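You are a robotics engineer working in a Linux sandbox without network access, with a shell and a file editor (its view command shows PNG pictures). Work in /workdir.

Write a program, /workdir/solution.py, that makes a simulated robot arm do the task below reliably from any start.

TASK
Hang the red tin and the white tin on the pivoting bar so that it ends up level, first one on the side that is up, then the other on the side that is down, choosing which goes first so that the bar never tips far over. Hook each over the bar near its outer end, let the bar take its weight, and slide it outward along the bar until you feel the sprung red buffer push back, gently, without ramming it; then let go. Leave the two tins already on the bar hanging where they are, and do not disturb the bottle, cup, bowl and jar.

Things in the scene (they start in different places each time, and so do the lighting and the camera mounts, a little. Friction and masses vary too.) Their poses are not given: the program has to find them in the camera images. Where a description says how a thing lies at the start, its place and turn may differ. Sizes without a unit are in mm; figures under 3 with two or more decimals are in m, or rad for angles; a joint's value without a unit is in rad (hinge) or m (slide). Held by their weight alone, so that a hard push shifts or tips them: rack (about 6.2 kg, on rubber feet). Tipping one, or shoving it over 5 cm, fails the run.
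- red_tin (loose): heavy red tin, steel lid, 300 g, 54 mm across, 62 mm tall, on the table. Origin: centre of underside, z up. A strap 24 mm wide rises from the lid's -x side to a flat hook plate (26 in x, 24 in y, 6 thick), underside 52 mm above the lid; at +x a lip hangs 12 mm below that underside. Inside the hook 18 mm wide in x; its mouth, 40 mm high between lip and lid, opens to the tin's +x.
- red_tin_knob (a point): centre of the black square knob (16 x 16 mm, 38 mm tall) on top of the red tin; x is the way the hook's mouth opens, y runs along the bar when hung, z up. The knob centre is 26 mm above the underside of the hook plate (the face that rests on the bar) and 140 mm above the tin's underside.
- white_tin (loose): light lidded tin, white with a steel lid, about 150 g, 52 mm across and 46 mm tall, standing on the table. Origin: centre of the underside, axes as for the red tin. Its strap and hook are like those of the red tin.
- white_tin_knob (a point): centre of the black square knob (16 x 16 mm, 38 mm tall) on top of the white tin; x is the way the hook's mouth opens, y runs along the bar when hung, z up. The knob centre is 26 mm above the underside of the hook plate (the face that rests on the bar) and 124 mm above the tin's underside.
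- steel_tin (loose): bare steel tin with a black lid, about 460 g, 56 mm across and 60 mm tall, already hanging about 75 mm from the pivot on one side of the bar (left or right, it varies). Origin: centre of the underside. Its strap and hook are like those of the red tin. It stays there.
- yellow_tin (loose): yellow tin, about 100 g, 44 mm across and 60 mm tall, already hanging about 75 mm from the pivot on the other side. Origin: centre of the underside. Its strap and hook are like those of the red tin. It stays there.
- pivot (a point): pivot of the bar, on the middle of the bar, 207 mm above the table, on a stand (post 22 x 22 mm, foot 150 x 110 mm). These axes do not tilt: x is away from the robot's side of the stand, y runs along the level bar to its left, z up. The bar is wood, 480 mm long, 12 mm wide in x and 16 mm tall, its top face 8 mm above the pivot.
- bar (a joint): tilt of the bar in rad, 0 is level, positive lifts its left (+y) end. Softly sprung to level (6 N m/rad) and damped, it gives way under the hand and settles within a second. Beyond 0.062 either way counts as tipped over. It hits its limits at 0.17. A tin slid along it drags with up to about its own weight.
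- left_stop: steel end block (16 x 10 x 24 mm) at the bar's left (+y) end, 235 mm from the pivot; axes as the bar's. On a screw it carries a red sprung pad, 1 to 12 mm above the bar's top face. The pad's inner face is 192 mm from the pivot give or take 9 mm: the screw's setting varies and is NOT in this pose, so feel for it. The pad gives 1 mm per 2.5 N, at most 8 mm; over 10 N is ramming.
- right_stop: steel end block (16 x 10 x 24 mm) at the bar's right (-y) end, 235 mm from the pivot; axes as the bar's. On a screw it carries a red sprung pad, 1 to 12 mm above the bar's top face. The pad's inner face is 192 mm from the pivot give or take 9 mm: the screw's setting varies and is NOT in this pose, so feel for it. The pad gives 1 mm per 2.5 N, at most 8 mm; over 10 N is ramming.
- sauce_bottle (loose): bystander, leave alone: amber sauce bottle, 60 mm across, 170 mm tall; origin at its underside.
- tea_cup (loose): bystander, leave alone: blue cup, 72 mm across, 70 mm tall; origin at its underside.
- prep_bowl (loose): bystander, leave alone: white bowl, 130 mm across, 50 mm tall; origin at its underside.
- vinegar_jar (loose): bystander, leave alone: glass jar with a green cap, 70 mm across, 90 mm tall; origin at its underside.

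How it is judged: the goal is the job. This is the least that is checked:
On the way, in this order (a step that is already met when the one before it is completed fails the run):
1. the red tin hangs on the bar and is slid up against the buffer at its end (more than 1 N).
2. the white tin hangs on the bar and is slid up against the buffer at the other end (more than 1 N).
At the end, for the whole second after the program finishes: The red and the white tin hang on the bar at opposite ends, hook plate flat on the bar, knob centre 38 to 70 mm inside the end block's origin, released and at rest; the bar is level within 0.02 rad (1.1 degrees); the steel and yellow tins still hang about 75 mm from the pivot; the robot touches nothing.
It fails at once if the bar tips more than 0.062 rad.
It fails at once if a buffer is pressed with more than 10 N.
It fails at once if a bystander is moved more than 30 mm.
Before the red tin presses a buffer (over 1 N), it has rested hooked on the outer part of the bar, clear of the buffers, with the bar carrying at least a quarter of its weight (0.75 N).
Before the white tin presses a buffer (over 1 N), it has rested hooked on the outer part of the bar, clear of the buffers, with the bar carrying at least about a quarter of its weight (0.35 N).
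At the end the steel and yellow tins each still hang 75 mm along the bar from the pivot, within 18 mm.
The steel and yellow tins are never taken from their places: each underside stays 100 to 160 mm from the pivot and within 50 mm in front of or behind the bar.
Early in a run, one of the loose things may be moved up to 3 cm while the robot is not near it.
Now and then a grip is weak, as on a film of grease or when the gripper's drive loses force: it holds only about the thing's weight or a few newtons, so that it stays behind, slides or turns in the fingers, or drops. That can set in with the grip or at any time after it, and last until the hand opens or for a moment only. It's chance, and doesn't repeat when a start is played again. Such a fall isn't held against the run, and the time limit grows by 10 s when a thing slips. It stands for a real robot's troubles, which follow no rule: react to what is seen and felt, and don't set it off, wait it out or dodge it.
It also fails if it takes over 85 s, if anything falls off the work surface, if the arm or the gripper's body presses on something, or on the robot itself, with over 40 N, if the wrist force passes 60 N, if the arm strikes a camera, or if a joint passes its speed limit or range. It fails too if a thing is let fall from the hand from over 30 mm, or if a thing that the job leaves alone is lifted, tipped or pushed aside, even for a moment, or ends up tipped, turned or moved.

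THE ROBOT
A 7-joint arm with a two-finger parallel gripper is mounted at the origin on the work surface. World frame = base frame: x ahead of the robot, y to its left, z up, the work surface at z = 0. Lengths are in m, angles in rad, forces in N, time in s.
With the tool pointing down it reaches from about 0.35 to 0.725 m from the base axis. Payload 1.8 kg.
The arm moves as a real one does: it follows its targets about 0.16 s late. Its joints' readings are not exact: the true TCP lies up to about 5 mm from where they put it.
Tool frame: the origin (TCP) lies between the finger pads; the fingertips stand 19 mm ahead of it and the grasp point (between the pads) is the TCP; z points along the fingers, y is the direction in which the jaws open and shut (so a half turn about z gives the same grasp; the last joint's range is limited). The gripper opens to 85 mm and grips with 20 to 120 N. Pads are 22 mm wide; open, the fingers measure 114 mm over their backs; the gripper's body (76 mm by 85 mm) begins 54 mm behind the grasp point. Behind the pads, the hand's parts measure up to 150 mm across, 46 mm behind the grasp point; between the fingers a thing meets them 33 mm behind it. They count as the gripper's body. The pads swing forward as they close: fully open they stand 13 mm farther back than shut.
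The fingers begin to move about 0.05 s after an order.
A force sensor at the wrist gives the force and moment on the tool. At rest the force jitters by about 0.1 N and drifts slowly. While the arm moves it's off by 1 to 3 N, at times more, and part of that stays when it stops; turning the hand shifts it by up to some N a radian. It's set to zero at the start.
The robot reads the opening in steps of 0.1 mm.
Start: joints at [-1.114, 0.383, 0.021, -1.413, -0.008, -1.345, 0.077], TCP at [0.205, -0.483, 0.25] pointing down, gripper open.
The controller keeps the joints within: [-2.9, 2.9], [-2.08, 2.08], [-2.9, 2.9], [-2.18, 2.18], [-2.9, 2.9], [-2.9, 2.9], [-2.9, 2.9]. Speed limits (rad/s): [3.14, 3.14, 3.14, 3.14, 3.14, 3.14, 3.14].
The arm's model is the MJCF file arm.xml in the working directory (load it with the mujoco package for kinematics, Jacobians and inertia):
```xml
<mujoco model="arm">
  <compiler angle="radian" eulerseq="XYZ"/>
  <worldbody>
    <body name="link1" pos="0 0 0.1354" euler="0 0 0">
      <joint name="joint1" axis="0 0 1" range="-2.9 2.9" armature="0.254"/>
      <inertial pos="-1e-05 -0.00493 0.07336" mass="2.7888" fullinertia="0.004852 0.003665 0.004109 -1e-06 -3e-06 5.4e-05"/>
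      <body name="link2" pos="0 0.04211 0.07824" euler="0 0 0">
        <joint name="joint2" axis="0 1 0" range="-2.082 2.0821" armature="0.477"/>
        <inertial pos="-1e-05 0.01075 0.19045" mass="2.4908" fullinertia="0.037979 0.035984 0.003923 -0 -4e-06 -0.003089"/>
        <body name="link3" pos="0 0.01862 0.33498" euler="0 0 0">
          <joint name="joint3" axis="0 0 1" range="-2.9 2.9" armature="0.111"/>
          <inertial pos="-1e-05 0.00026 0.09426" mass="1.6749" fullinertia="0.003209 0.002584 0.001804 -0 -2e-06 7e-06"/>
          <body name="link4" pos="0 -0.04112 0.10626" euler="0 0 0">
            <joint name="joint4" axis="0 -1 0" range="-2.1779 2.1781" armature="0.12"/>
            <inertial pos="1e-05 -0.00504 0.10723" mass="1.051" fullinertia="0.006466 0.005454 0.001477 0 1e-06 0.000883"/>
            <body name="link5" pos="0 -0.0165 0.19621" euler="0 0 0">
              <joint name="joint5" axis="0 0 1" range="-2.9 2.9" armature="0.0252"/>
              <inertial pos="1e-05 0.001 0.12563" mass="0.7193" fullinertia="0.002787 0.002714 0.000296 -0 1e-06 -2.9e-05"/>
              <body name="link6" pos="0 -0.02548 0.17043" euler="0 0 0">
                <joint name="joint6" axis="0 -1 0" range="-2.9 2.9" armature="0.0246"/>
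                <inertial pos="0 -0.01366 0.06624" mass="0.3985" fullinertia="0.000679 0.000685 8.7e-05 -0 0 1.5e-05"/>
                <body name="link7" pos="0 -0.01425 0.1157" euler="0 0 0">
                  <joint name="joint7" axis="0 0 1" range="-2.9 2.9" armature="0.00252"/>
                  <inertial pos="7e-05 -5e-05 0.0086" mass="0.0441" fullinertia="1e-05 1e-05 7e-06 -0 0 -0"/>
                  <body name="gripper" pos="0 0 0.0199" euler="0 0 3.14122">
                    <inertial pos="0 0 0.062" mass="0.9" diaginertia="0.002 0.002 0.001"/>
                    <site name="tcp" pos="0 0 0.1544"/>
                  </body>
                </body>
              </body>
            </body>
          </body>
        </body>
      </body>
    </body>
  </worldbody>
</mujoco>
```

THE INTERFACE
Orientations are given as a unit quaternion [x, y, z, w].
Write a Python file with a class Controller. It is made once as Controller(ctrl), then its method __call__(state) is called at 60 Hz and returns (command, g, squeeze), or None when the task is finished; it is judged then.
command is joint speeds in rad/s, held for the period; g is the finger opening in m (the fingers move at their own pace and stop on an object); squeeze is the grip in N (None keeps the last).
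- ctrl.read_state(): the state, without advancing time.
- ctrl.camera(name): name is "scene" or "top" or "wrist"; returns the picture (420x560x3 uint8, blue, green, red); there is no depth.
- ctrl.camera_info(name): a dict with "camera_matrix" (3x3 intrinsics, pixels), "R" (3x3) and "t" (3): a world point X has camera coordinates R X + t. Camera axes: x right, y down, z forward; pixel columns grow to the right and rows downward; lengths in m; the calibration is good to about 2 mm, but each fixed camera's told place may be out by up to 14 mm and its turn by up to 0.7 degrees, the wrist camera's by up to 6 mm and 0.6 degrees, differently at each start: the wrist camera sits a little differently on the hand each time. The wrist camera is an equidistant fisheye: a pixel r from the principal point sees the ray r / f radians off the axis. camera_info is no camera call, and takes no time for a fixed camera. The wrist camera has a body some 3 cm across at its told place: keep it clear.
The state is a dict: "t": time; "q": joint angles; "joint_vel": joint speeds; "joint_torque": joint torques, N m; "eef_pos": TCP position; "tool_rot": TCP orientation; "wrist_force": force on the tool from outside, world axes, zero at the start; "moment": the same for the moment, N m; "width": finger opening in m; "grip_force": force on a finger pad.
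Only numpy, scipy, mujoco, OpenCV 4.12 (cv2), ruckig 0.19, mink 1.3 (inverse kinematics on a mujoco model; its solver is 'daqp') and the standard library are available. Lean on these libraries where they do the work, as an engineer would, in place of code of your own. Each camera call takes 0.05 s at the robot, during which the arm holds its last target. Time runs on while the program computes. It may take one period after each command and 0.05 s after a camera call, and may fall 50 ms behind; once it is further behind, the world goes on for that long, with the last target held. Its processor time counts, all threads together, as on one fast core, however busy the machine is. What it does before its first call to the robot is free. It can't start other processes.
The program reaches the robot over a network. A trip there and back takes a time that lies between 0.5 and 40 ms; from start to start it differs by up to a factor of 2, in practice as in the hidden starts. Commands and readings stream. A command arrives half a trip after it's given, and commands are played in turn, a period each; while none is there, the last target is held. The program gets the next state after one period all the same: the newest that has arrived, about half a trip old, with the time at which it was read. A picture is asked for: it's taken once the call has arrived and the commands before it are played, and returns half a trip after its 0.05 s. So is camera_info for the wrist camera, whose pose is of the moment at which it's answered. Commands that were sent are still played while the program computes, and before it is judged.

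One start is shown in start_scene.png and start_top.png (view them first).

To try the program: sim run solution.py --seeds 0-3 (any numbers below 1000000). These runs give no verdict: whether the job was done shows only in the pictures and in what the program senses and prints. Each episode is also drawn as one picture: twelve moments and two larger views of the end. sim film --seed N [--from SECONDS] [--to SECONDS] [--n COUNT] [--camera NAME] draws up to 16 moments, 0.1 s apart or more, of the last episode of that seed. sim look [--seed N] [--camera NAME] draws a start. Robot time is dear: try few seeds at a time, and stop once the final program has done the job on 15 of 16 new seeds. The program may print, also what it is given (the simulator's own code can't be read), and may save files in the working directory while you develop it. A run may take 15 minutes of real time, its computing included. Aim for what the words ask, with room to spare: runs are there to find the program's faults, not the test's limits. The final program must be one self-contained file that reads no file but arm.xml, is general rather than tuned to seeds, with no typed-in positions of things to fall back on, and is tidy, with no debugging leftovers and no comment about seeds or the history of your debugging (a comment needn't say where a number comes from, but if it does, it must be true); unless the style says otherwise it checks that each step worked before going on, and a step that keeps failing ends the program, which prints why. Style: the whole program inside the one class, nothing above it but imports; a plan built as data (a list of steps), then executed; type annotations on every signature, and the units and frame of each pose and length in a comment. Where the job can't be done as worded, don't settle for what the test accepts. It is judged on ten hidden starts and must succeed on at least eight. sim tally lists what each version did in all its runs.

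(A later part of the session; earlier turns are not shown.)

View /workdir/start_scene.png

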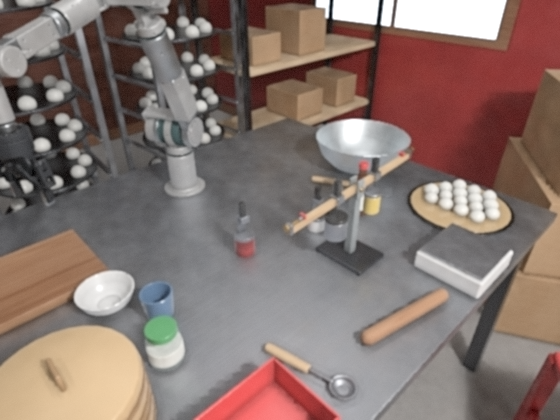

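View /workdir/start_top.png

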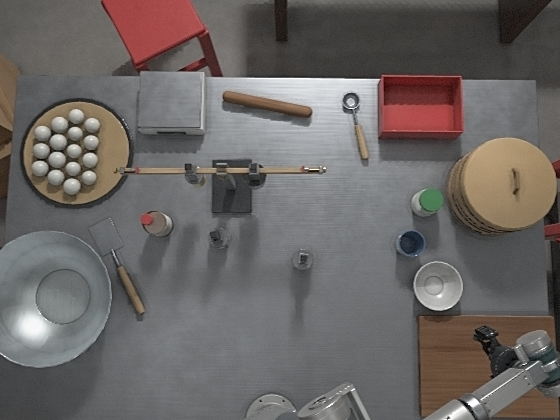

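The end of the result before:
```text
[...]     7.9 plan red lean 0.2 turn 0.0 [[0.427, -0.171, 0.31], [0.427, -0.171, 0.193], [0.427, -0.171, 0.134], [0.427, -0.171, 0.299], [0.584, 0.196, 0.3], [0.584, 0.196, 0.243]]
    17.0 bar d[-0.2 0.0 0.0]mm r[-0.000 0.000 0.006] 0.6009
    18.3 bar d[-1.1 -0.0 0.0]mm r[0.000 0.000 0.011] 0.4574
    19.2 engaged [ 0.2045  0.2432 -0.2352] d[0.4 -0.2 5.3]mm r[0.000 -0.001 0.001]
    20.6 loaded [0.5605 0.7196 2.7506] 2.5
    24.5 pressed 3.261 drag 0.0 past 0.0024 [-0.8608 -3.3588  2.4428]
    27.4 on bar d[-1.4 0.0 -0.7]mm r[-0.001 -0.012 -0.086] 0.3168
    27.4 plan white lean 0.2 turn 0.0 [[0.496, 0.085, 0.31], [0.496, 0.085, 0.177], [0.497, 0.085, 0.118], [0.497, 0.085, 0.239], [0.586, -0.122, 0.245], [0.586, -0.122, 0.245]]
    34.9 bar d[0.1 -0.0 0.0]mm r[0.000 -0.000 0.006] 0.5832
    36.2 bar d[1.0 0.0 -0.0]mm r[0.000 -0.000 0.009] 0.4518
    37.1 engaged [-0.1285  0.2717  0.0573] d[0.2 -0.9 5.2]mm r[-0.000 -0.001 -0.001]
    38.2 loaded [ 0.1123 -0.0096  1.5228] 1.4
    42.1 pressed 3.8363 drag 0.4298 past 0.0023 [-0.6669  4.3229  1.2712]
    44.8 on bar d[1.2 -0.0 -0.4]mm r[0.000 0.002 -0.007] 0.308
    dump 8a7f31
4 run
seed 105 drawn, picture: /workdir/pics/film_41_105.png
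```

```bash
cd /workdir; grep -n "" o1.txt | sed -n 1,130p | cut -c1-170; cat dev/tw.py; cat dev/lib.py
```

```bash
cd /workdir; ls pics | tail -8; python - <<'P'
import pickle,numpy as np
for s in (41,27):
    L=pickle.load(open(f'data/run{s}.pkl','rb'))['log']
    f=np.linalg.norm(L[:,7:10],axis=1)
    idx=np.flatnonzero(f>7)
    print(s)
    for i in idx[::4]: print(np.round(L[i,[0,4,5,6,7,8,9,10,11]],3))
P
```

```text
1:seed 41: ran (60.06 s, 1.23 s of it while the program computed)
2:  peaks (forces smoothed over 0.04 s; joint_speed as a share of its limit): {'wrist_N': 13.06, 'joint_speed': 0.49}
3:  printed:
4:    8.0 mount [-2.6332  0.74    3.7774] bar [0.5886 0.1316 0.2069] 0.0967 -0.0437 0.4934 [-0.2, 0.199]
5:    8.0 red found [0.4837 0.021  0.1108] 0.3729 0.3193 3
6:    8.0 votes [65. 30.  4. 32.] 0.3729
7:    8.0 rel [-0.1151 -0.0999]
8:    8.0 white found [0.5556 0.     0.098 ] -0.357 0.3171 5
9:    8.0 votes [107.  69.  17.  46.] -0.357
10:    8.0 rel [-0.0455 -0.1278]
11:    8.0 aside white [ 0.49   -0.1     0.1179]
12:    8.0 plan white lean 0.3 turn 0.3927 [[0.528, -0.001, 0.31], [0.528, -0.001, 0.157], [0.54, -0.02, 0.118], [0.54, -0.02, 0.239], [0.49, -0.1, 0.24], [0.49, -0.1, 0.
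13:    10.4 look d[-1.7 1.0 0.0]mm r[0.000 0.000 -0.024] 0.2873 0.0979
14:    11.8 look d[0.4 0.5 0.0]mm r[0.000 0.000 -0.065] 0.2553 0.0979
15:    11.8 knob d[2.2 -0.1 0.0]mm r[0.000 0.000 0.076] 0.3255
16:    12.6 at grasp d[-0.6 2.3 0.1]mm r[-0.001 0.001 0.003] [ 0.1647 -1.41   -0.085 ]
17:    12.9 closed 0.0168 78.1261 [ 0.7749 -1.7948 -0.4296]
18:    13.0 seated d[0.2 -0.4 -0.0]mm r[-0.000 0.005 0.006] 0.3423
19:    13.8 lifted [ 0.4727 -0.1111 -1.2766]
20:    13.8 grip d[0.0 -0.1 2.8]mm r[0.000 -0.001 0.000] 0.364 0.3414 78.0853 0.0168
21:    20.1 stands [ 0.4912 -0.1002  0.0979] 0.0153 0.2955
22:    20.1 plan red lean 0.2 turn 0.0 [[0.484, 0.021, 0.31], [0.484, 0.021, 0.193], [0.484, 0.021, 0.134], [0.484, 0.021, 0.239], [0.555, -0.041, 0.244], [0.555, -0.041,
23:    21.4 look d[-0.3 0.7 0.0]mm r[0.000 0.000 -0.067] 0.2328 0.1139
24:    22.6 look d[1.1 0.5 0.0]mm r[0.000 0.000 0.090] 0.2457 0.1139
25:    22.6 knob d[1.0 -0.1 0.0]mm r[0.000 0.000 -0.012] 0.2982
26:    23.4 at grasp d[-0.3 0.2 -0.0]mm r[-0.001 0.001 -0.000] [ 0.8724 -1.7172  0.0517]
27:    23.8 closed 0.0144 79.3653 [ 0.5601 -1.3839  2.2733]
28:    23.8 seated d[-0.4 -0.4 -0.0]mm r[-0.000 0.004 0.035] 0.3351
29:    24.8 lifted [-0.5616  0.2108 -3.1742]
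30:    24.8 grip d[0.4 -0.2 0.8]mm r[0.000 -0.023 0.000] 0.3551 0.3707 78.0215 0.0144
31:    27.2 grip d[0.2 -0.5 -1.1]mm r[0.000 -0.016 0.000] 0.4877 0.4819 78.0344 0.0143
32:    27.2 bar d[1.2 -0.0 0.0]mm r[0.000 0.000 -0.004] 0.511
33:    27.2 buffer -0.2
34:    28.5 grip d[0.4 -0.1 -3.3]mm r[-0.000 -0.010 0.000] 0.3895 0.4049 78.0341 0.0143
35:    28.5 bar d[-1.0 0.0 0.0]mm r[0.000 0.000 -0.002] 0.4765
36:    29.4 engaged [-0.1786  0.0317 -0.0166] d[0.1 0.1 5.3]mm r[-0.001 -0.001 0.001]
37:    30.9 loaded [0.0373 0.8189 3.1857] 2.5
38:    31.3 loaded [0.5176 0.0498 3.2029] 2.5
39:    31.9 loaded [-0.8053  0.1819  2.2713] 2.5
40:    35.6 pressed 3.7477 drag 0.5689 past 0.002 [-1.6751  4.2599  1.8518]
41:    36.9 eased 0.8199 0.0004
42:    38.3 on bar d[-0.3 -0.2 0.3]mm r[0.000 0.001 -0.050] 0.3554
43:    38.3 plan white lean 0.2 turn 0.0 [[0.491, -0.1, 0.31], [0.491, -0.1, 0.177], [0.491, -0.1, 0.118], [0.491, -0.1, 0.239], [0.491, -0.1, 0.239], [0.493, 0.291, 0.24
44:    39.6 look d[1.2 -0.2 0.0]mm r[0.000 0.000 0.142] 0.2743 0.0979
45:    40.8 look d[-0.1 0.3 0.0]mm r[0.000 0.000 -0.054] 0.2805 0.0979
46:    40.8 knob d[0.3 -0.4 0.0]mm r[0.000 0.000 -0.054] 0.3066
47:    41.6 at grasp d[-0.1 0.5 0.0]mm r[-0.001 0.001 0.001] [ 0.1518 -1.8465 -0.2784]
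48:    42.0 closed 0.0144 79.0775 [-0.0607 -2.0655  0.6311]
49:    42.0 seated d[-0.9 -0.7 0.0]mm r[0.000 -0.000 0.017] 0.3903
50:    42.9 lifted [ 0.1279  0.1894 -1.2211]
51:    42.9 grip d[-0.1 0.1 -3.8]mm r[-0.000 -0.004 -0.000] 0.4094 0.423 78.678 0.0144
52:    46.1 grip d[0.0 -0.1 -3.4]mm r[-0.000 0.005 0.000] 0.4686 0.4792 78.6792 0.0144
53:    46.1 bar d[0.4 0.0 0.0]mm r[-0.000 -0.000 -0.001] 0.5378
54:    46.1 buffer 0.201
55:    47.4 grip d[0.8 0.4 -2.6]mm r[-0.000 -0.001 -0.000] 0.3649 0.3939 78.6796 0.0144
56:    47.4 bar d[-0.7 0.0 0.0]mm r[-0.000 0.000 0.000] 0.484
57:    48.2 engaged [0.1332 0.0467 0.0786] d[0.4 -0.4 5.3]mm r[0.000 -0.001 0.000]
58:    49.4 loaded [0.4283 0.1258 1.718 ] 1.4
59:    53.1 pressed 3.1282 drag 0.1969 past 0.0016 [-0.7869 -3.4748  1.277 ]
60:    54.5 eased 0.549 0.0003
61:    55.8 on bar d[-2.2 -0.5 0.3]mm r[0.000 0.005 -0.007] 0.3708
62:    Both tins hang at their buffers; the bar is level (-0.007 rad).
63:    dump 502fd9
64:seed 27: ran (77.63 s, 1.71 s of it while the program computed)
65:  peaks (forces smoothed over 0.04 s; joint_speed as a share of its limit): {'wrist_N': 12.43, 'joint_speed': 0.49}
66:  printed:
67:    7.9 mount [ 0.0507 -2.5768 -1.1477] bar [ 0.5635 -0.1015  0.2089] -0.0429 0.033 0.5036 [-0.184, 0.182]
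68:    7.9 red found [0.5826 0.1749 0.112 ] 0.5087 0.2423 5
69:    7.9 votes [112.  80.  15.  75.] 0.5087
70:    7.9 rel [0.0072 0.277 ]
71:    7.9 white found [0.492  0.0311 0.0974] 0.0637 0.2638 5
72:    7.9 votes [83. 29. -8. 41.] 0.0637
73:    7.9 rel [-0.0771  0.1295]
74:    7.9 aside white [0.44   0.05   0.1199]
75:    7.9 plan white lean 0.4 turn 0.0 [[0.489, 0.031, 0.31], [0.489, 0.031, 0.179], [0.492, 0.031, 0.12], [0.492, 0.031, 0.239], [0.44, 0.05, 0.24], [0.44, 0.05, 0.12]]
76:    10.6 look d[-2.7 0.2 0.0]mm r[0.000 0.000 0.002] 0.2968 0.0999
77:    11.8 look d[-0.4 0.8 0.0]mm r[0.000 0.000 -0.018] 0.2666 0.0999
78:    11.8 knob d[1.7 0.0 0.0]mm r[0.000 0.000 0.042] 0.2547
79:    12.6 at grasp d[-0.3 -0.2 0.0]mm r[0.000 0.001 -0.001] [-0.8218  3.7491  0.9822]
80:    12.9 closed 0.0143 79.6791 [-1.0518  3.9293  2.2121]
81:    13.0 seated d[0.6 0.4 0.0]mm r[-0.000 0.004 0.029] 0.4311
82:    13.8 lifted [-0.0539  0.2566 -0.9439]
83:    13.8 grip d[-1.7 -0.4 -14.0]mm r[0.000 0.057 -0.000] 0.3321 0.3208 10.916 0.0157
84:    13.8 s, make_room red: the grip is weak.
85:    17.1 aside white [0.44   0.05   0.1199]
86:    17.1 plan white lean 0.4 turn 0.0 [[0.486, 0.031, 0.31], [0.486, 0.031, 0.179], [0.489, 0.032, 0.12], [0.489, 0.032, 0.239], [0.44, 0.05, 0.24], [0.44, 0.05, 0.12]
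87:    17.9 look d[0.3 -2.3 0.0]mm r[0.000 0.000 -0.023] 0.2683 0.0999
88:    19.2 look d[-0.7 0.6 0.0]mm r[0.000 0.000 -0.004] 0.259 0.0999
89:    19.2 knob d[-0.5 0.4 0.0]mm r[0.000 0.000 -0.038] 0.2782
90:    20.0 at grasp d[-0.2 -0.3 -0.1]mm r[0.001 0.001 -0.000] [-0.7285  3.7487  0.9611]
91:    20.3 closed 0.0143 79.8373 [-0.3771  3.712   1.5042]
92:    20.4 seated d[0.1 0.6 -0.0]mm r[-0.000 0.003 0.013] 0.4478
93:    21.2 lifted [-0.2534  0.0003 -0.1862]
94:    21.2 grip d[-1.7 -0.6 -11.7]mm r[-0.000 0.017 0.000] 0.3789 0.4804 2.7923 0.016
95:    21.2 s, make_room red: the grip is weak.
96:    23.7 aside white [0.44   0.05   0.1199]
97:    23.7 plan white lean 0.4 turn 0.0 [[0.483, 0.03, 0.31], [0.483, 0.03, 0.179], [0.486, 0.03, 0.12], [0.486, 0.03, 0.239], [0.44, 0.05, 0.24], [0.44, 0.05, 0.12]]
98:    24.3 look d[0.7 -1.5 0.0]mm r[0.000 0.000 0.014] 0.3026 0.0999
99:    25.5 look d[-0.4 0.5 0.0]mm r[0.000 0.000 -0.054] 0.2723 0.0999
100:    25.5 knob d[1.5 0.0 0.0]mm r[0.000 0.000 0.014] 0.2856
101:    26.4 at grasp d[-0.2 0.0 -0.0]mm r[0.000 0.001 -0.001] [-0.9423  3.7679  1.0346]
102:    26.6 closed 0.0143 79.7266 [-1.2009  3.7859  2.0685]
103:    26.7 seated d[0.3 0.5 -0.0]mm r[0.000 0.003 -0.006] 0.4681
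104:    27.6 lifted [ 0.3783  0.223  -1.4519]
105:    27.6 grip d[-0.5 0.3 -9.1]mm r[-0.000 -0.016 -0.000] 0.4648 0.522 79.4522 0.0143
106:    34.4 stands [0.4464 0.0503 0.0999] 1.0612 0.2453
107:    34.4 plan red lean -0.4 turn 0.0 [[0.605, 0.187, 0.31], [0.605, 0.187, 0.176], [0.614, 0.178, 0.136], [0.624, 0.183, 0.363], [0.512, 0.188, 0.363], [0.489, 0.053,
108:    36.6 look d[0.4 -0.6 0.0]mm r[0.000 0.000 -0.026] 0.3034 0.1159
109:    37.9 look d[0.4 0.9 0.0]mm r[0.000 0.000 0.001] 0.3298 0.1159
110:    37.9 knob d[0.3 0.6 0.0]mm r[0.000 0.000 -0.079] 0.4316
111:    38.9 at grasp d[0.0 -0.9 0.6]mm r[-0.001 0.001 -0.001] [-2.7791  4.1912 -0.8137]
112:    39.3 closed 0.0141 80.5316 [-2.5247  4.2453 -0.3355]
113:    39.3 seated d[0.1 -0.6 0.0]mm r[0.000 0.000 -0.052] 0.3383
114:    40.2 lifted [-0.0172  0.1953 -2.5947]
115:    40.3 grip d[-0.6 0.1 -1.2]mm r[-0.000 -0.005 0.000] 0.3548 0.3625 80.0543 0.0141
116:    45.0 grip d[-1.2 -0.8 -1.9]mm r[-0.000 -0.004 -0.000] 0.3743 0.4048 80.0535 0.0141
117:    45.0 bar d[-1.7 -0.0 0.0]mm r[-0.000 -0.000 0.009] 0.5027
118:    45.0 buffer 0.182
119:    46.7 grip d[-0.7 -0.1 -1.7]mm r[-0.000 0.016 0.000] 0.3752 0.3922 80.0535 0.0141
120:    46.7 bar d[0.4 -0.0 -0.0]mm r[-0.000 -0.000 0.013] 0.5194
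121:    47.6 engaged [ 0.1985 -0.283  -0.3497] d[0.3 -0.3 5.0]mm r[-0.000 -0.001 -0.000]
122:    48.9 loaded [ 0.9537 -0.1614  2.6975] 2.5
123:    52.7 pressed 3.5102 drag 0.7726 past 0.0028 [-0.5552 -4.3392  2.2381]
124:    54.1 eased 0.8789 0.0015
125:    55.5 on bar d[-0.4 -0.4 -0.9]mm r[0.000 0.001 -0.023] 0.4068
126:    55.5 plan white lean 0.2 turn 0.0 [[0.446, 0.05, 0.31], [0.446, 0.05, 0.179], [0.446, 0.05, 0.12], [0.446, 0.05, 0.239], [0.446, 0.05, 0.239], [0.476, -0.25, 0.24
127:    57.4 look d[-0.5 1.6 0.0]mm r[0.000 0.000 0.019] 0.2884 0.0999
128:    58.6 look d[0.4 0.6 0.0]mm r[0.000 0.000 0.002] 0.289 0.0999
129:    58.6 knob d[0.8 -0.3 0.0]mm r[0.000 0.000 0.021] 0.3106
130:    59.5 at grasp d[0.9 -0.6 0.2]mm r[-0.001 0.000 -0.001] [-4.1679  4.7267  0.146 ]
exec(open('dev/lib.py').read())
for s in sys.argv[1:]:
    c,D=load(s);L=D['log'];on=(L[:,10]<.022);i=0
    idx=np.flatnonzero(np.diff(on.astype(int)))
    for a,b in zip(idx[::2],idx[1::2]):
        g=L[a+12:b-6];w=np.flatnonzero(g[:,11]<60)
        if len(w): print(s,'grip %.1f-%.1f weak from +%.2f to +%.2f, force %.1f, z %.3f, minwidth %.4f'%(L[a,0],L[b,0],g[w[0],0]-L[a,0],g[w[-1],0]-L[a,0],np.median(g[w,11]),g[w[0],6],g[:,10].min()))
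import sys,time,pickle,numpy as np,cv2
np.set_printoptions(precision=4,suppress=True,linewidth=200,threshold=100000)
exec(''.join(open(f'/workdir/dev/{f}.py').read() for f in('a_head','b_vis','c_plan','d_act')))
class C:
    def read_state(s): return dict(q=np.zeros(7),wrist_force=np.zeros(3),t=0,eef_pos=np.zeros(3),tool_rot=[0,0,0,1])
    def camera_info(s,n): return dict(camera_matrix=np.eye(3),R=np.eye(3),t=np.zeros(3))
def load(s):
    D=pickle.load(open(f'data/run{s}.pkl','rb'));c=Controller(C());c.mount=D['mount'];c.lens=D['lens'];return c,D
def view(c,D,i):
    r=D['rec'][i]
    for n in c.geoms: c.place(n,c.PARKED)
    c.where=dict(r[4]);c.held=r[5];c.grip=r[6];c.restore_scene();return c.make_view(*r[:3])
def draw(c,v,names,ctr=None,r=60,f=3,gain=1):
    im=((np.exp(v.image)-25)*gain).clip(0,255).astype('u1'); im=cv2.resize(im,None,fx=f,fy=f,interpolation=cv2.INTER_CUBIC)
    for n,T in names:
        c.set_fingers(v.width);c.place(n,T);p,_=c.outline(n,.002);w=p@T[:3,:3].T+T[:3,3];w=w[c.visible(v,w)]
        for x,y in (c.project(v,w)+.5)*f-.5: cv2.circle(im,(round(x),round(y)),1,(0,255,0),-1)
    if ctr is None: return im
    return cv2.getRectSubPix(im,(2*r*f,2*r*f),(ctr[0]*f,ctr[1]*f))
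```

```text
look_45.png
look_5.png
look_6.png
look_7.png
look_8.png
look_9.png
part_0_41.png
part_1_103.png
41
[ 5.975  0.363  0.088  0.362  4.023 -6.1   -0.428  0.085  0.   ]
[ 1.8217e+01  4.8900e-01 -1.0100e-01  1.3600e-01 -1.9900e+00 -1.1160e+00
  1.0734e+01  1.7000e-02  7.9775e+01]
[ 1.8283e+01  4.8900e-01 -1.0100e-01  1.3600e-01 -2.4660e+00 -5.7700e-01
  1.1963e+01  1.7000e-02  7.9883e+01]
[ 1.8350e+01  4.8900e-01 -1.0100e-01  1.3600e-01 -2.3430e+00 -6.2800e-01
  1.2666e+01  1.7000e-02  8.0010e+01]
[18.417  0.49  -0.101  0.136 -0.513 -1.208  9.661  0.019 13.026]
27
[ 2.858  0.581  0.108  0.34  -1.357  9.009  1.516  0.085  0.   ]
[10.083  0.47   0.015  0.317  0.809  7.389 -0.301  0.042  0.   ]
[ 3.0358e+01  4.4100e-01  4.2000e-02  2.7000e-01 -4.7690e+00  4.9730e+00
  1.2880e+00  1.4000e-02  7.9328e+01]
[ 3.0592e+01  4.4100e-01  4.6000e-02  2.1900e-01 -5.4570e+00  4.5470e+00
 -1.4450e+00  1.4000e-02  7.9300e+01]
[ 3.0808e+01  4.4000e-01  4.4000e-02  1.7300e-01 -4.3900e+00  5.6080e+00
 -1.6140e+00  1.4000e-02  7.9324e+01]
[ 3.1108e+01  4.4000e-01  4.5000e-02  1.6000e-01 -4.7350e+00  5.3390e+00
 -8.4200e-01  1.4000e-02  7.9275e+01]
[ 3.2325e+01  4.3900e-01  4.6000e-02  1.3800e-01 -6.5810e+00  4.0670e+00
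  1.8070e+00  1.4000e-02  7.9826e+01]
[ 3.2392e+01  4.4100e-01  4.7000e-02  1.3800e-01 -6.2670e+00  3.4740e+00
  9.4560e+00  1.4000e-02  8.0688e+01]
[ 3.2458e+01  4.4100e-01  4.7000e-02  1.3800e-01 -5.9580e+00  3.6350e+00
  1.2682e+01  1.4000e-02  8.0966e+01]
[ 3.2525e+01  4.4200e-01  4.7000e-02  1.3800e-01 -6.3160e+00  4.0050e+00
  1.3830e+01  1.4000e-02  8.1045e+01]
[ 3.2592e+01  4.4200e-01  4.7000e-02  1.3800e-01 -6.2080e+00  3.9620e+00
  1.3601e+01  1.4000e-02  8.1038e+01]
[32.825  0.439  0.047  0.135 -3.865  5.74   1.372  0.042  0.   ]
[33.308  0.436  0.047  0.164 -5.429  5.087 -0.95   0.042  0.   ]
[33.425  0.438  0.047  0.204 -6.482  5.817  2.419  0.042  0.   ]
[33.525  0.439  0.047  0.242 -5.151  5.365  0.669  0.042  0.   ]
[33.642  0.439  0.047  0.279 -3.976  5.408  3.149  0.042  0.   ]
[33.708  0.439  0.048  0.292 -4.629  5.047  2.47   0.042  0.   ]
[33.842  0.438  0.048  0.304 -4.876  5.533  1.254  0.042  0.   ]
[33.925  0.438  0.047  0.307 -5.633  5.015  1.476  0.042  0.   ]
[34.942  0.459  0.057  0.312 -3.89   5.652  2.522  0.042  0.   ]
[ 3.9767e+01  5.8300e-01  1.7600e-01  1.6700e-01 -3.4520e+00  4.1420e+00
 -4.6810e+00  1.4000e-02  8.0076e+01]
[ 4.1000e+01  6.0500e-01  1.7700e-01  1.7800e-01 -3.2100e+00  4.5770e+00
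 -4.2330e+00  1.4000e-02  8.0038e+01]
[ 4.1133e+01  6.0700e-01  1.7700e-01  1.8500e-01 -2.9730e+00  4.9020e+00
 -5.0320e+00  1.4000e-02  8.0014e+01]
[ 4.2583e+01  5.0100e-01  1.8300e-01  4.0000e-01 -3.5000e+00  6.2220e+00
 -2.8720e+00  1.4000e-02  8.0020e+01]
[ 4.265e+01  4.980e-01  1.800e-01  4.000e-01 -2.641e+00  5.687e+00
 -3.297e+00  1.400e-02  8.012e+01]
[ 4.2933e+01  4.9100e-01  1.4600e-01  3.9900e-01 -2.8940e+00  4.9170e+00
 -4.6090e+00  1.4000e-02  8.0021e+01]
[ 4.4200e+01  5.2400e-01  5.0000e-02  3.5900e-01 -1.8960e+00  3.9280e+00
 -5.7180e+00  1.4000e-02  8.0076e+01]
[ 4.4550e+01  5.2300e-01  5.1000e-02  2.8900e-01 -2.6130e+00  3.8290e+00
 -5.8500e+00  1.4000e-02  8.0053e+01]
[ 5.6492e+01  4.9200e-01  5.9000e-02  3.1100e-01 -4.4810e+00  6.8610e+00
  1.6840e+00  4.2000e-02  0.0000e+00]
[ 5.6658e+01  4.6700e-01  5.5000e-02  3.1100e-01 -5.2380e+00  4.9420e+00
 -6.0100e-01  4.2000e-02  0.0000e+00]
[ 5.7775e+01  4.4700e-01  4.9000e-02  2.7500e-01 -3.7280e+00  5.9800e+00
  8.0900e-01  4.2000e-02  0.0000e+00]
[ 5.8025e+01  4.4500e-01  4.9000e-02  2.0200e-01 -5.5470e+00  4.5410e+00
 -1.1570e+00  4.2000e-02  0.0000e+00]
[ 5.9750e+01  4.4500e-01  5.3000e-02  1.3900e-01 -4.2140e+00  5.2320e+00
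  3.0010e+00  1.4000e-02  7.9742e+01]
[ 5.9917e+01  4.4500e-01  5.3000e-02  1.3900e-01 -4.3140e+00  4.5970e+00
  3.1660e+00  1.4000e-02  7.9552e+01]
[ 6.1242e+01  4.4700e-01  5.2000e-02  1.8300e-01 -3.6440e+00  6.3430e+00
 -1.9020e+00  1.4000e-02  7.9069e+01]
[ 6.1658e+01  4.4900e-01  5.3000e-02  2.7000e-01 -4.3060e+00  5.4440e+00
 -1.3160e+00  1.4000e-02  7.9109e+01]
[ 6.1725e+01  4.4900e-01  5.1000e-02  2.7400e-01 -3.7910e+00  6.1890e+00
 -1.3730e+00  1.4000e-02  7.9149e+01]
[ 6.1925e+01  4.5200e-01  8.0000e-03  2.7900e-01 -3.5550e+00  6.4220e+00
 -1.4830e+00  1.4000e-02  7.9192e+01]
[ 6.2092e+01  4.5800e-01 -5.0000e-02  2.8200e-01 -2.4280e+00  6.4270e+00
 -1.5570e+00  1.4000e-02  7.9132e+01]
[ 7.0408e+01  5.5900e-01 -2.7600e-01  2.5600e-01 -1.3490e+00  7.1100e+00
  3.7700e-01  1.4000e-02  7.9195e+01]
[ 7.0475e+01  5.5900e-01 -2.7700e-01  2.5600e-01 -1.4060e+00  7.3490e+00
  2.6700e-01  1.4000e-02  7.9191e+01]
[ 7.0542e+01  5.5900e-01 -2.7700e-01  2.5600e-01 -1.3930e+00  7.5580e+00
  1.7400e-01  1.4000e-02  7.9203e+01]
[ 7.0608e+01  5.5900e-01 -2.7700e-01  2.5600e-01 -1.3710e+00  7.8390e+00
  6.6000e-02  1.4000e-02  7.9195e+01]
[ 7.0675e+01  5.5900e-01 -2.7700e-01  2.5600e-01 -1.3890e+00  8.1350e+00
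  1.4200e-01  1.4000e-02  7.9195e+01]
[ 7.0742e+01  5.5900e-01 -2.7700e-01  2.5600e-01 -1.2130e+00  8.2610e+00
  1.0000e-03  1.4000e-02  7.9190e+01]
[ 7.0808e+01  5.5900e-01 -2.7700e-01  2.5600e-01 -1.1500e+00  8.3080e+00
  1.4000e-02  1.4000e-02  7.9209e+01]
[ 7.0875e+01  5.5900e-01 -2.7700e-01  2.5600e-01 -1.3350e+00  8.3130e+00
  6.3000e-02  1.4000e-02  7.9212e+01]
[ 7.0942e+01  5.5900e-01 -2.7700e-01  2.5600e-01 -1.5990e+00  8.2630e+00
  2.8000e-02  1.4000e-02  7.9206e+01]
[ 7.1008e+01  5.5900e-01 -2.7700e-01  2.5600e-01 -1.8260e+00  8.1010e+00
  5.4000e-02  1.4000e-02  7.9209e+01]
[ 7.1075e+01  5.5900e-01 -2.7700e-01  2.5600e-01 -1.9460e+00  8.1040e+00
  5.6400e-01  1.4000e-02  7.9249e+01]
[ 7.1142e+01  5.5900e-01 -2.7700e-01  2.5600e-01 -1.4520e+00  7.3700e+00
  6.5000e-02  1.4000e-02  7.9239e+01]
[ 7.1208e+01  5.5900e-01 -2.7700e-01  2.5600e-01 -1.0410e+00  7.2760e+00
  5.2600e-01  1.4000e-02  7.9262e+01]
[73.9    0.579 -0.151  0.333  1.288  7.409  1.232  0.085  0.   ]
```

```bash
cd /workdir; grep drawn o.txt; sim film --seed 27 --from 28 --to 78 --n 16
```

```text
seed 27 drawn, picture: /workdir/pics/film_41_27.png
seed 41 drawn, picture: /workdir/pics/film_41_41.png
seed 104 drawn, picture: /workdir/pics/film_41_104.png
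seed 105 drawn, picture: /workdir/pics/film_41_105.png
picture: /workdir/pics/part_2_27.png
```

View /workdir/pics/film_41_27.png

View /workdir/pics/film_41_41.png

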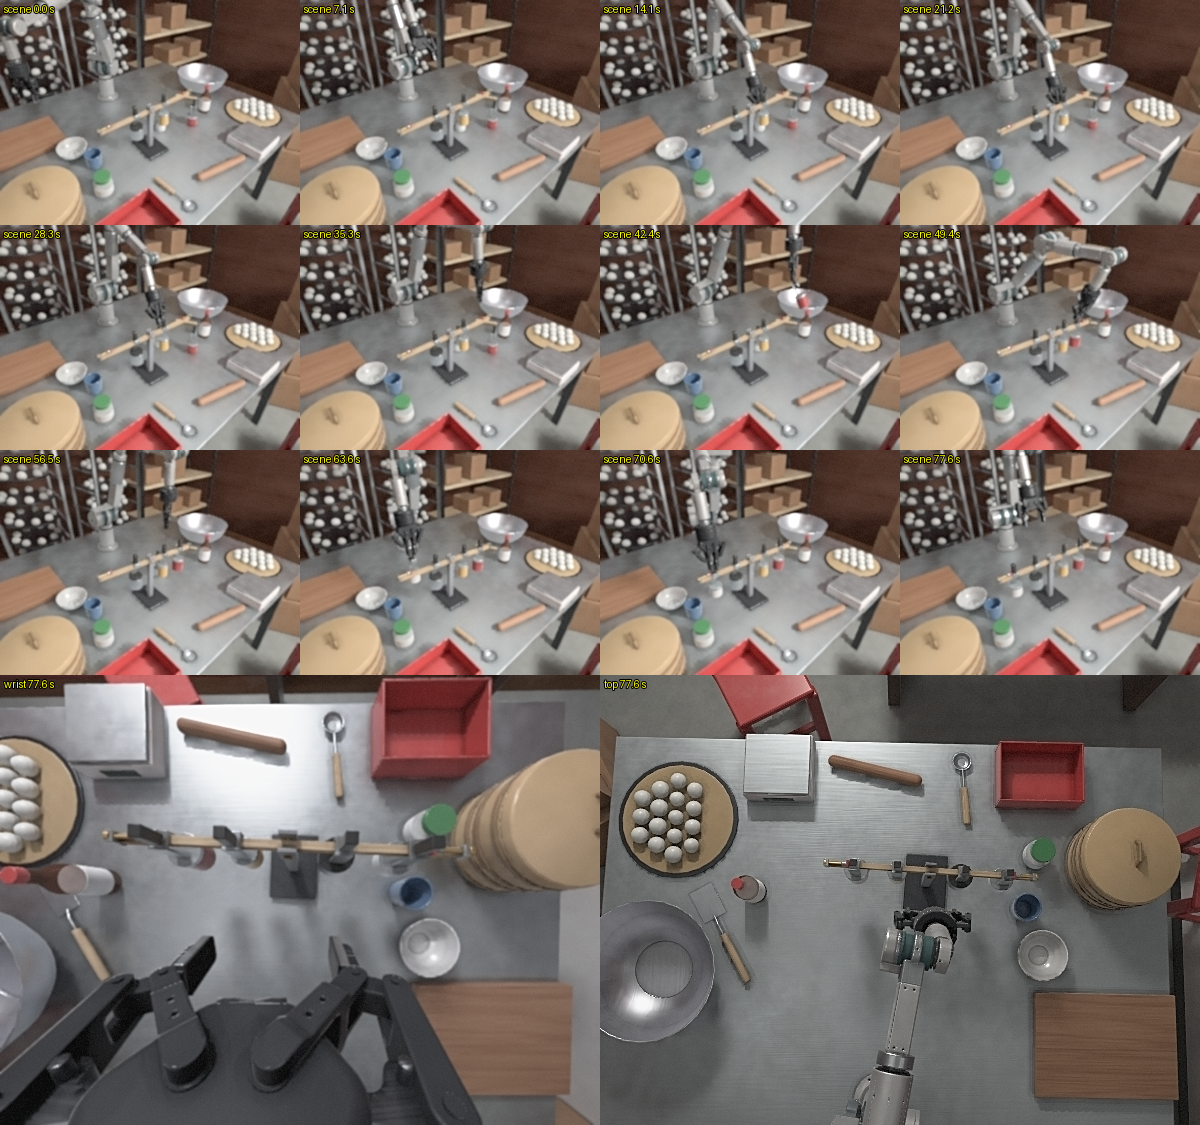

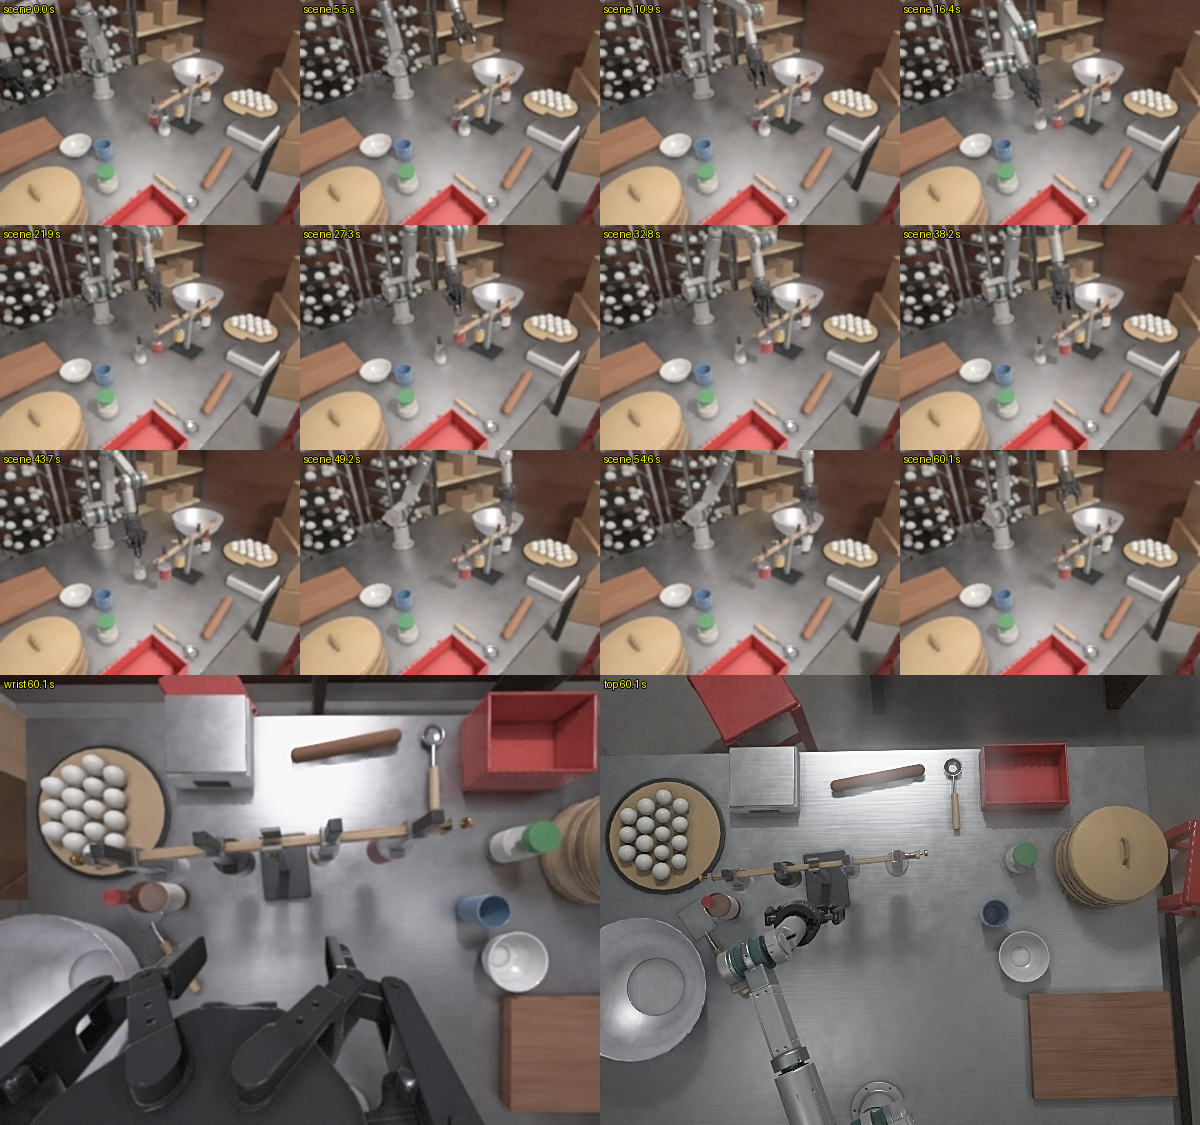

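```bash
cd /workdir; python dev/tw.py $(ls data | grep '^run' | sed 's/run//;s/.pkl//'); ls data | grep -c '^run'; sim tally | tail -30
```

```text
15 grip 12.3-14.5 weak from +0.32 to +2.04, force 16.6, z 0.152, minwidth 0.0000
18 grip 13.1-15.3 weak from +0.31 to +2.08, force 9.0, z 0.153, minwidth 0.0000
19 grip 29.3-31.8 weak from +0.47 to +0.54, force 17.9, z 0.139, minwidth 0.0141
27 grip 12.8-15.8 weak from +0.33 to +2.83, force 12.1, z 0.138, minwidth 0.0143
27 grip 20.2-22.3 weak from +0.32 to +1.93, force 2.9, z 0.138, minwidth 0.0143
4 grip 26.6-39.4 weak from +4.62 to +4.63, force 34.3, z 0.283, minwidth 0.0142
18
version 1, dev/p0.py: 1 runs, on seeds 4; peak wrist force 0 N, highest fall 0 mm, largest shift of a thing to be left alone 0 mm
version 2, dev/p1.py: 1 runs, on seeds 4; peak wrist force 2 N, highest fall 0 mm, largest shift of a thing to be left alone 0 mm
version 3, dev/p2.py: 8 runs, on seeds 4,11,15,18,21,30,39,41; peak wrist force 2 N, highest fall 0 mm, largest shift of a thing to be left alone 0 mm
version 4, dev/p2.py: 6 runs, on seeds 4,11,15,18,27,30; peak wrist force 2 N, highest fall 0 mm, largest shift of a thing to be left alone 0 mm
version 5, dev/dbg.py: 1 runs, on seeds 10; peak wrist force 8 N, highest fall 0 mm, largest shift of a thing to be left alone 0 mm
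version 6, dev/dbg.py: 4 runs, on seeds 4,10-11,30; peak wrist force 5 N, highest fall 3 mm, largest shift of a thing to be left alone 0 mm
version 7, dev/dbg.py: 8 runs, on seeds 15,18-19,21,27,29,39,41; peak wrist force 15 N, highest fall 1 mm, largest shift of a thing to be left alone 0 mm
version 8, dev/dbg.py: 8 runs, on seeds 4,11,27,41,100-103; peak wrist force 14 N, highest fall 13 mm, largest shift of a thing to be left alone 0 mm
version 9, dev/dbg.py: 4 runs, on seeds 27,41,104-105; peak wrist force 13 N, highest fall 0 mm, largest shift of a thing to be left alone 0 mm
The program as it stands hasn't run.
```

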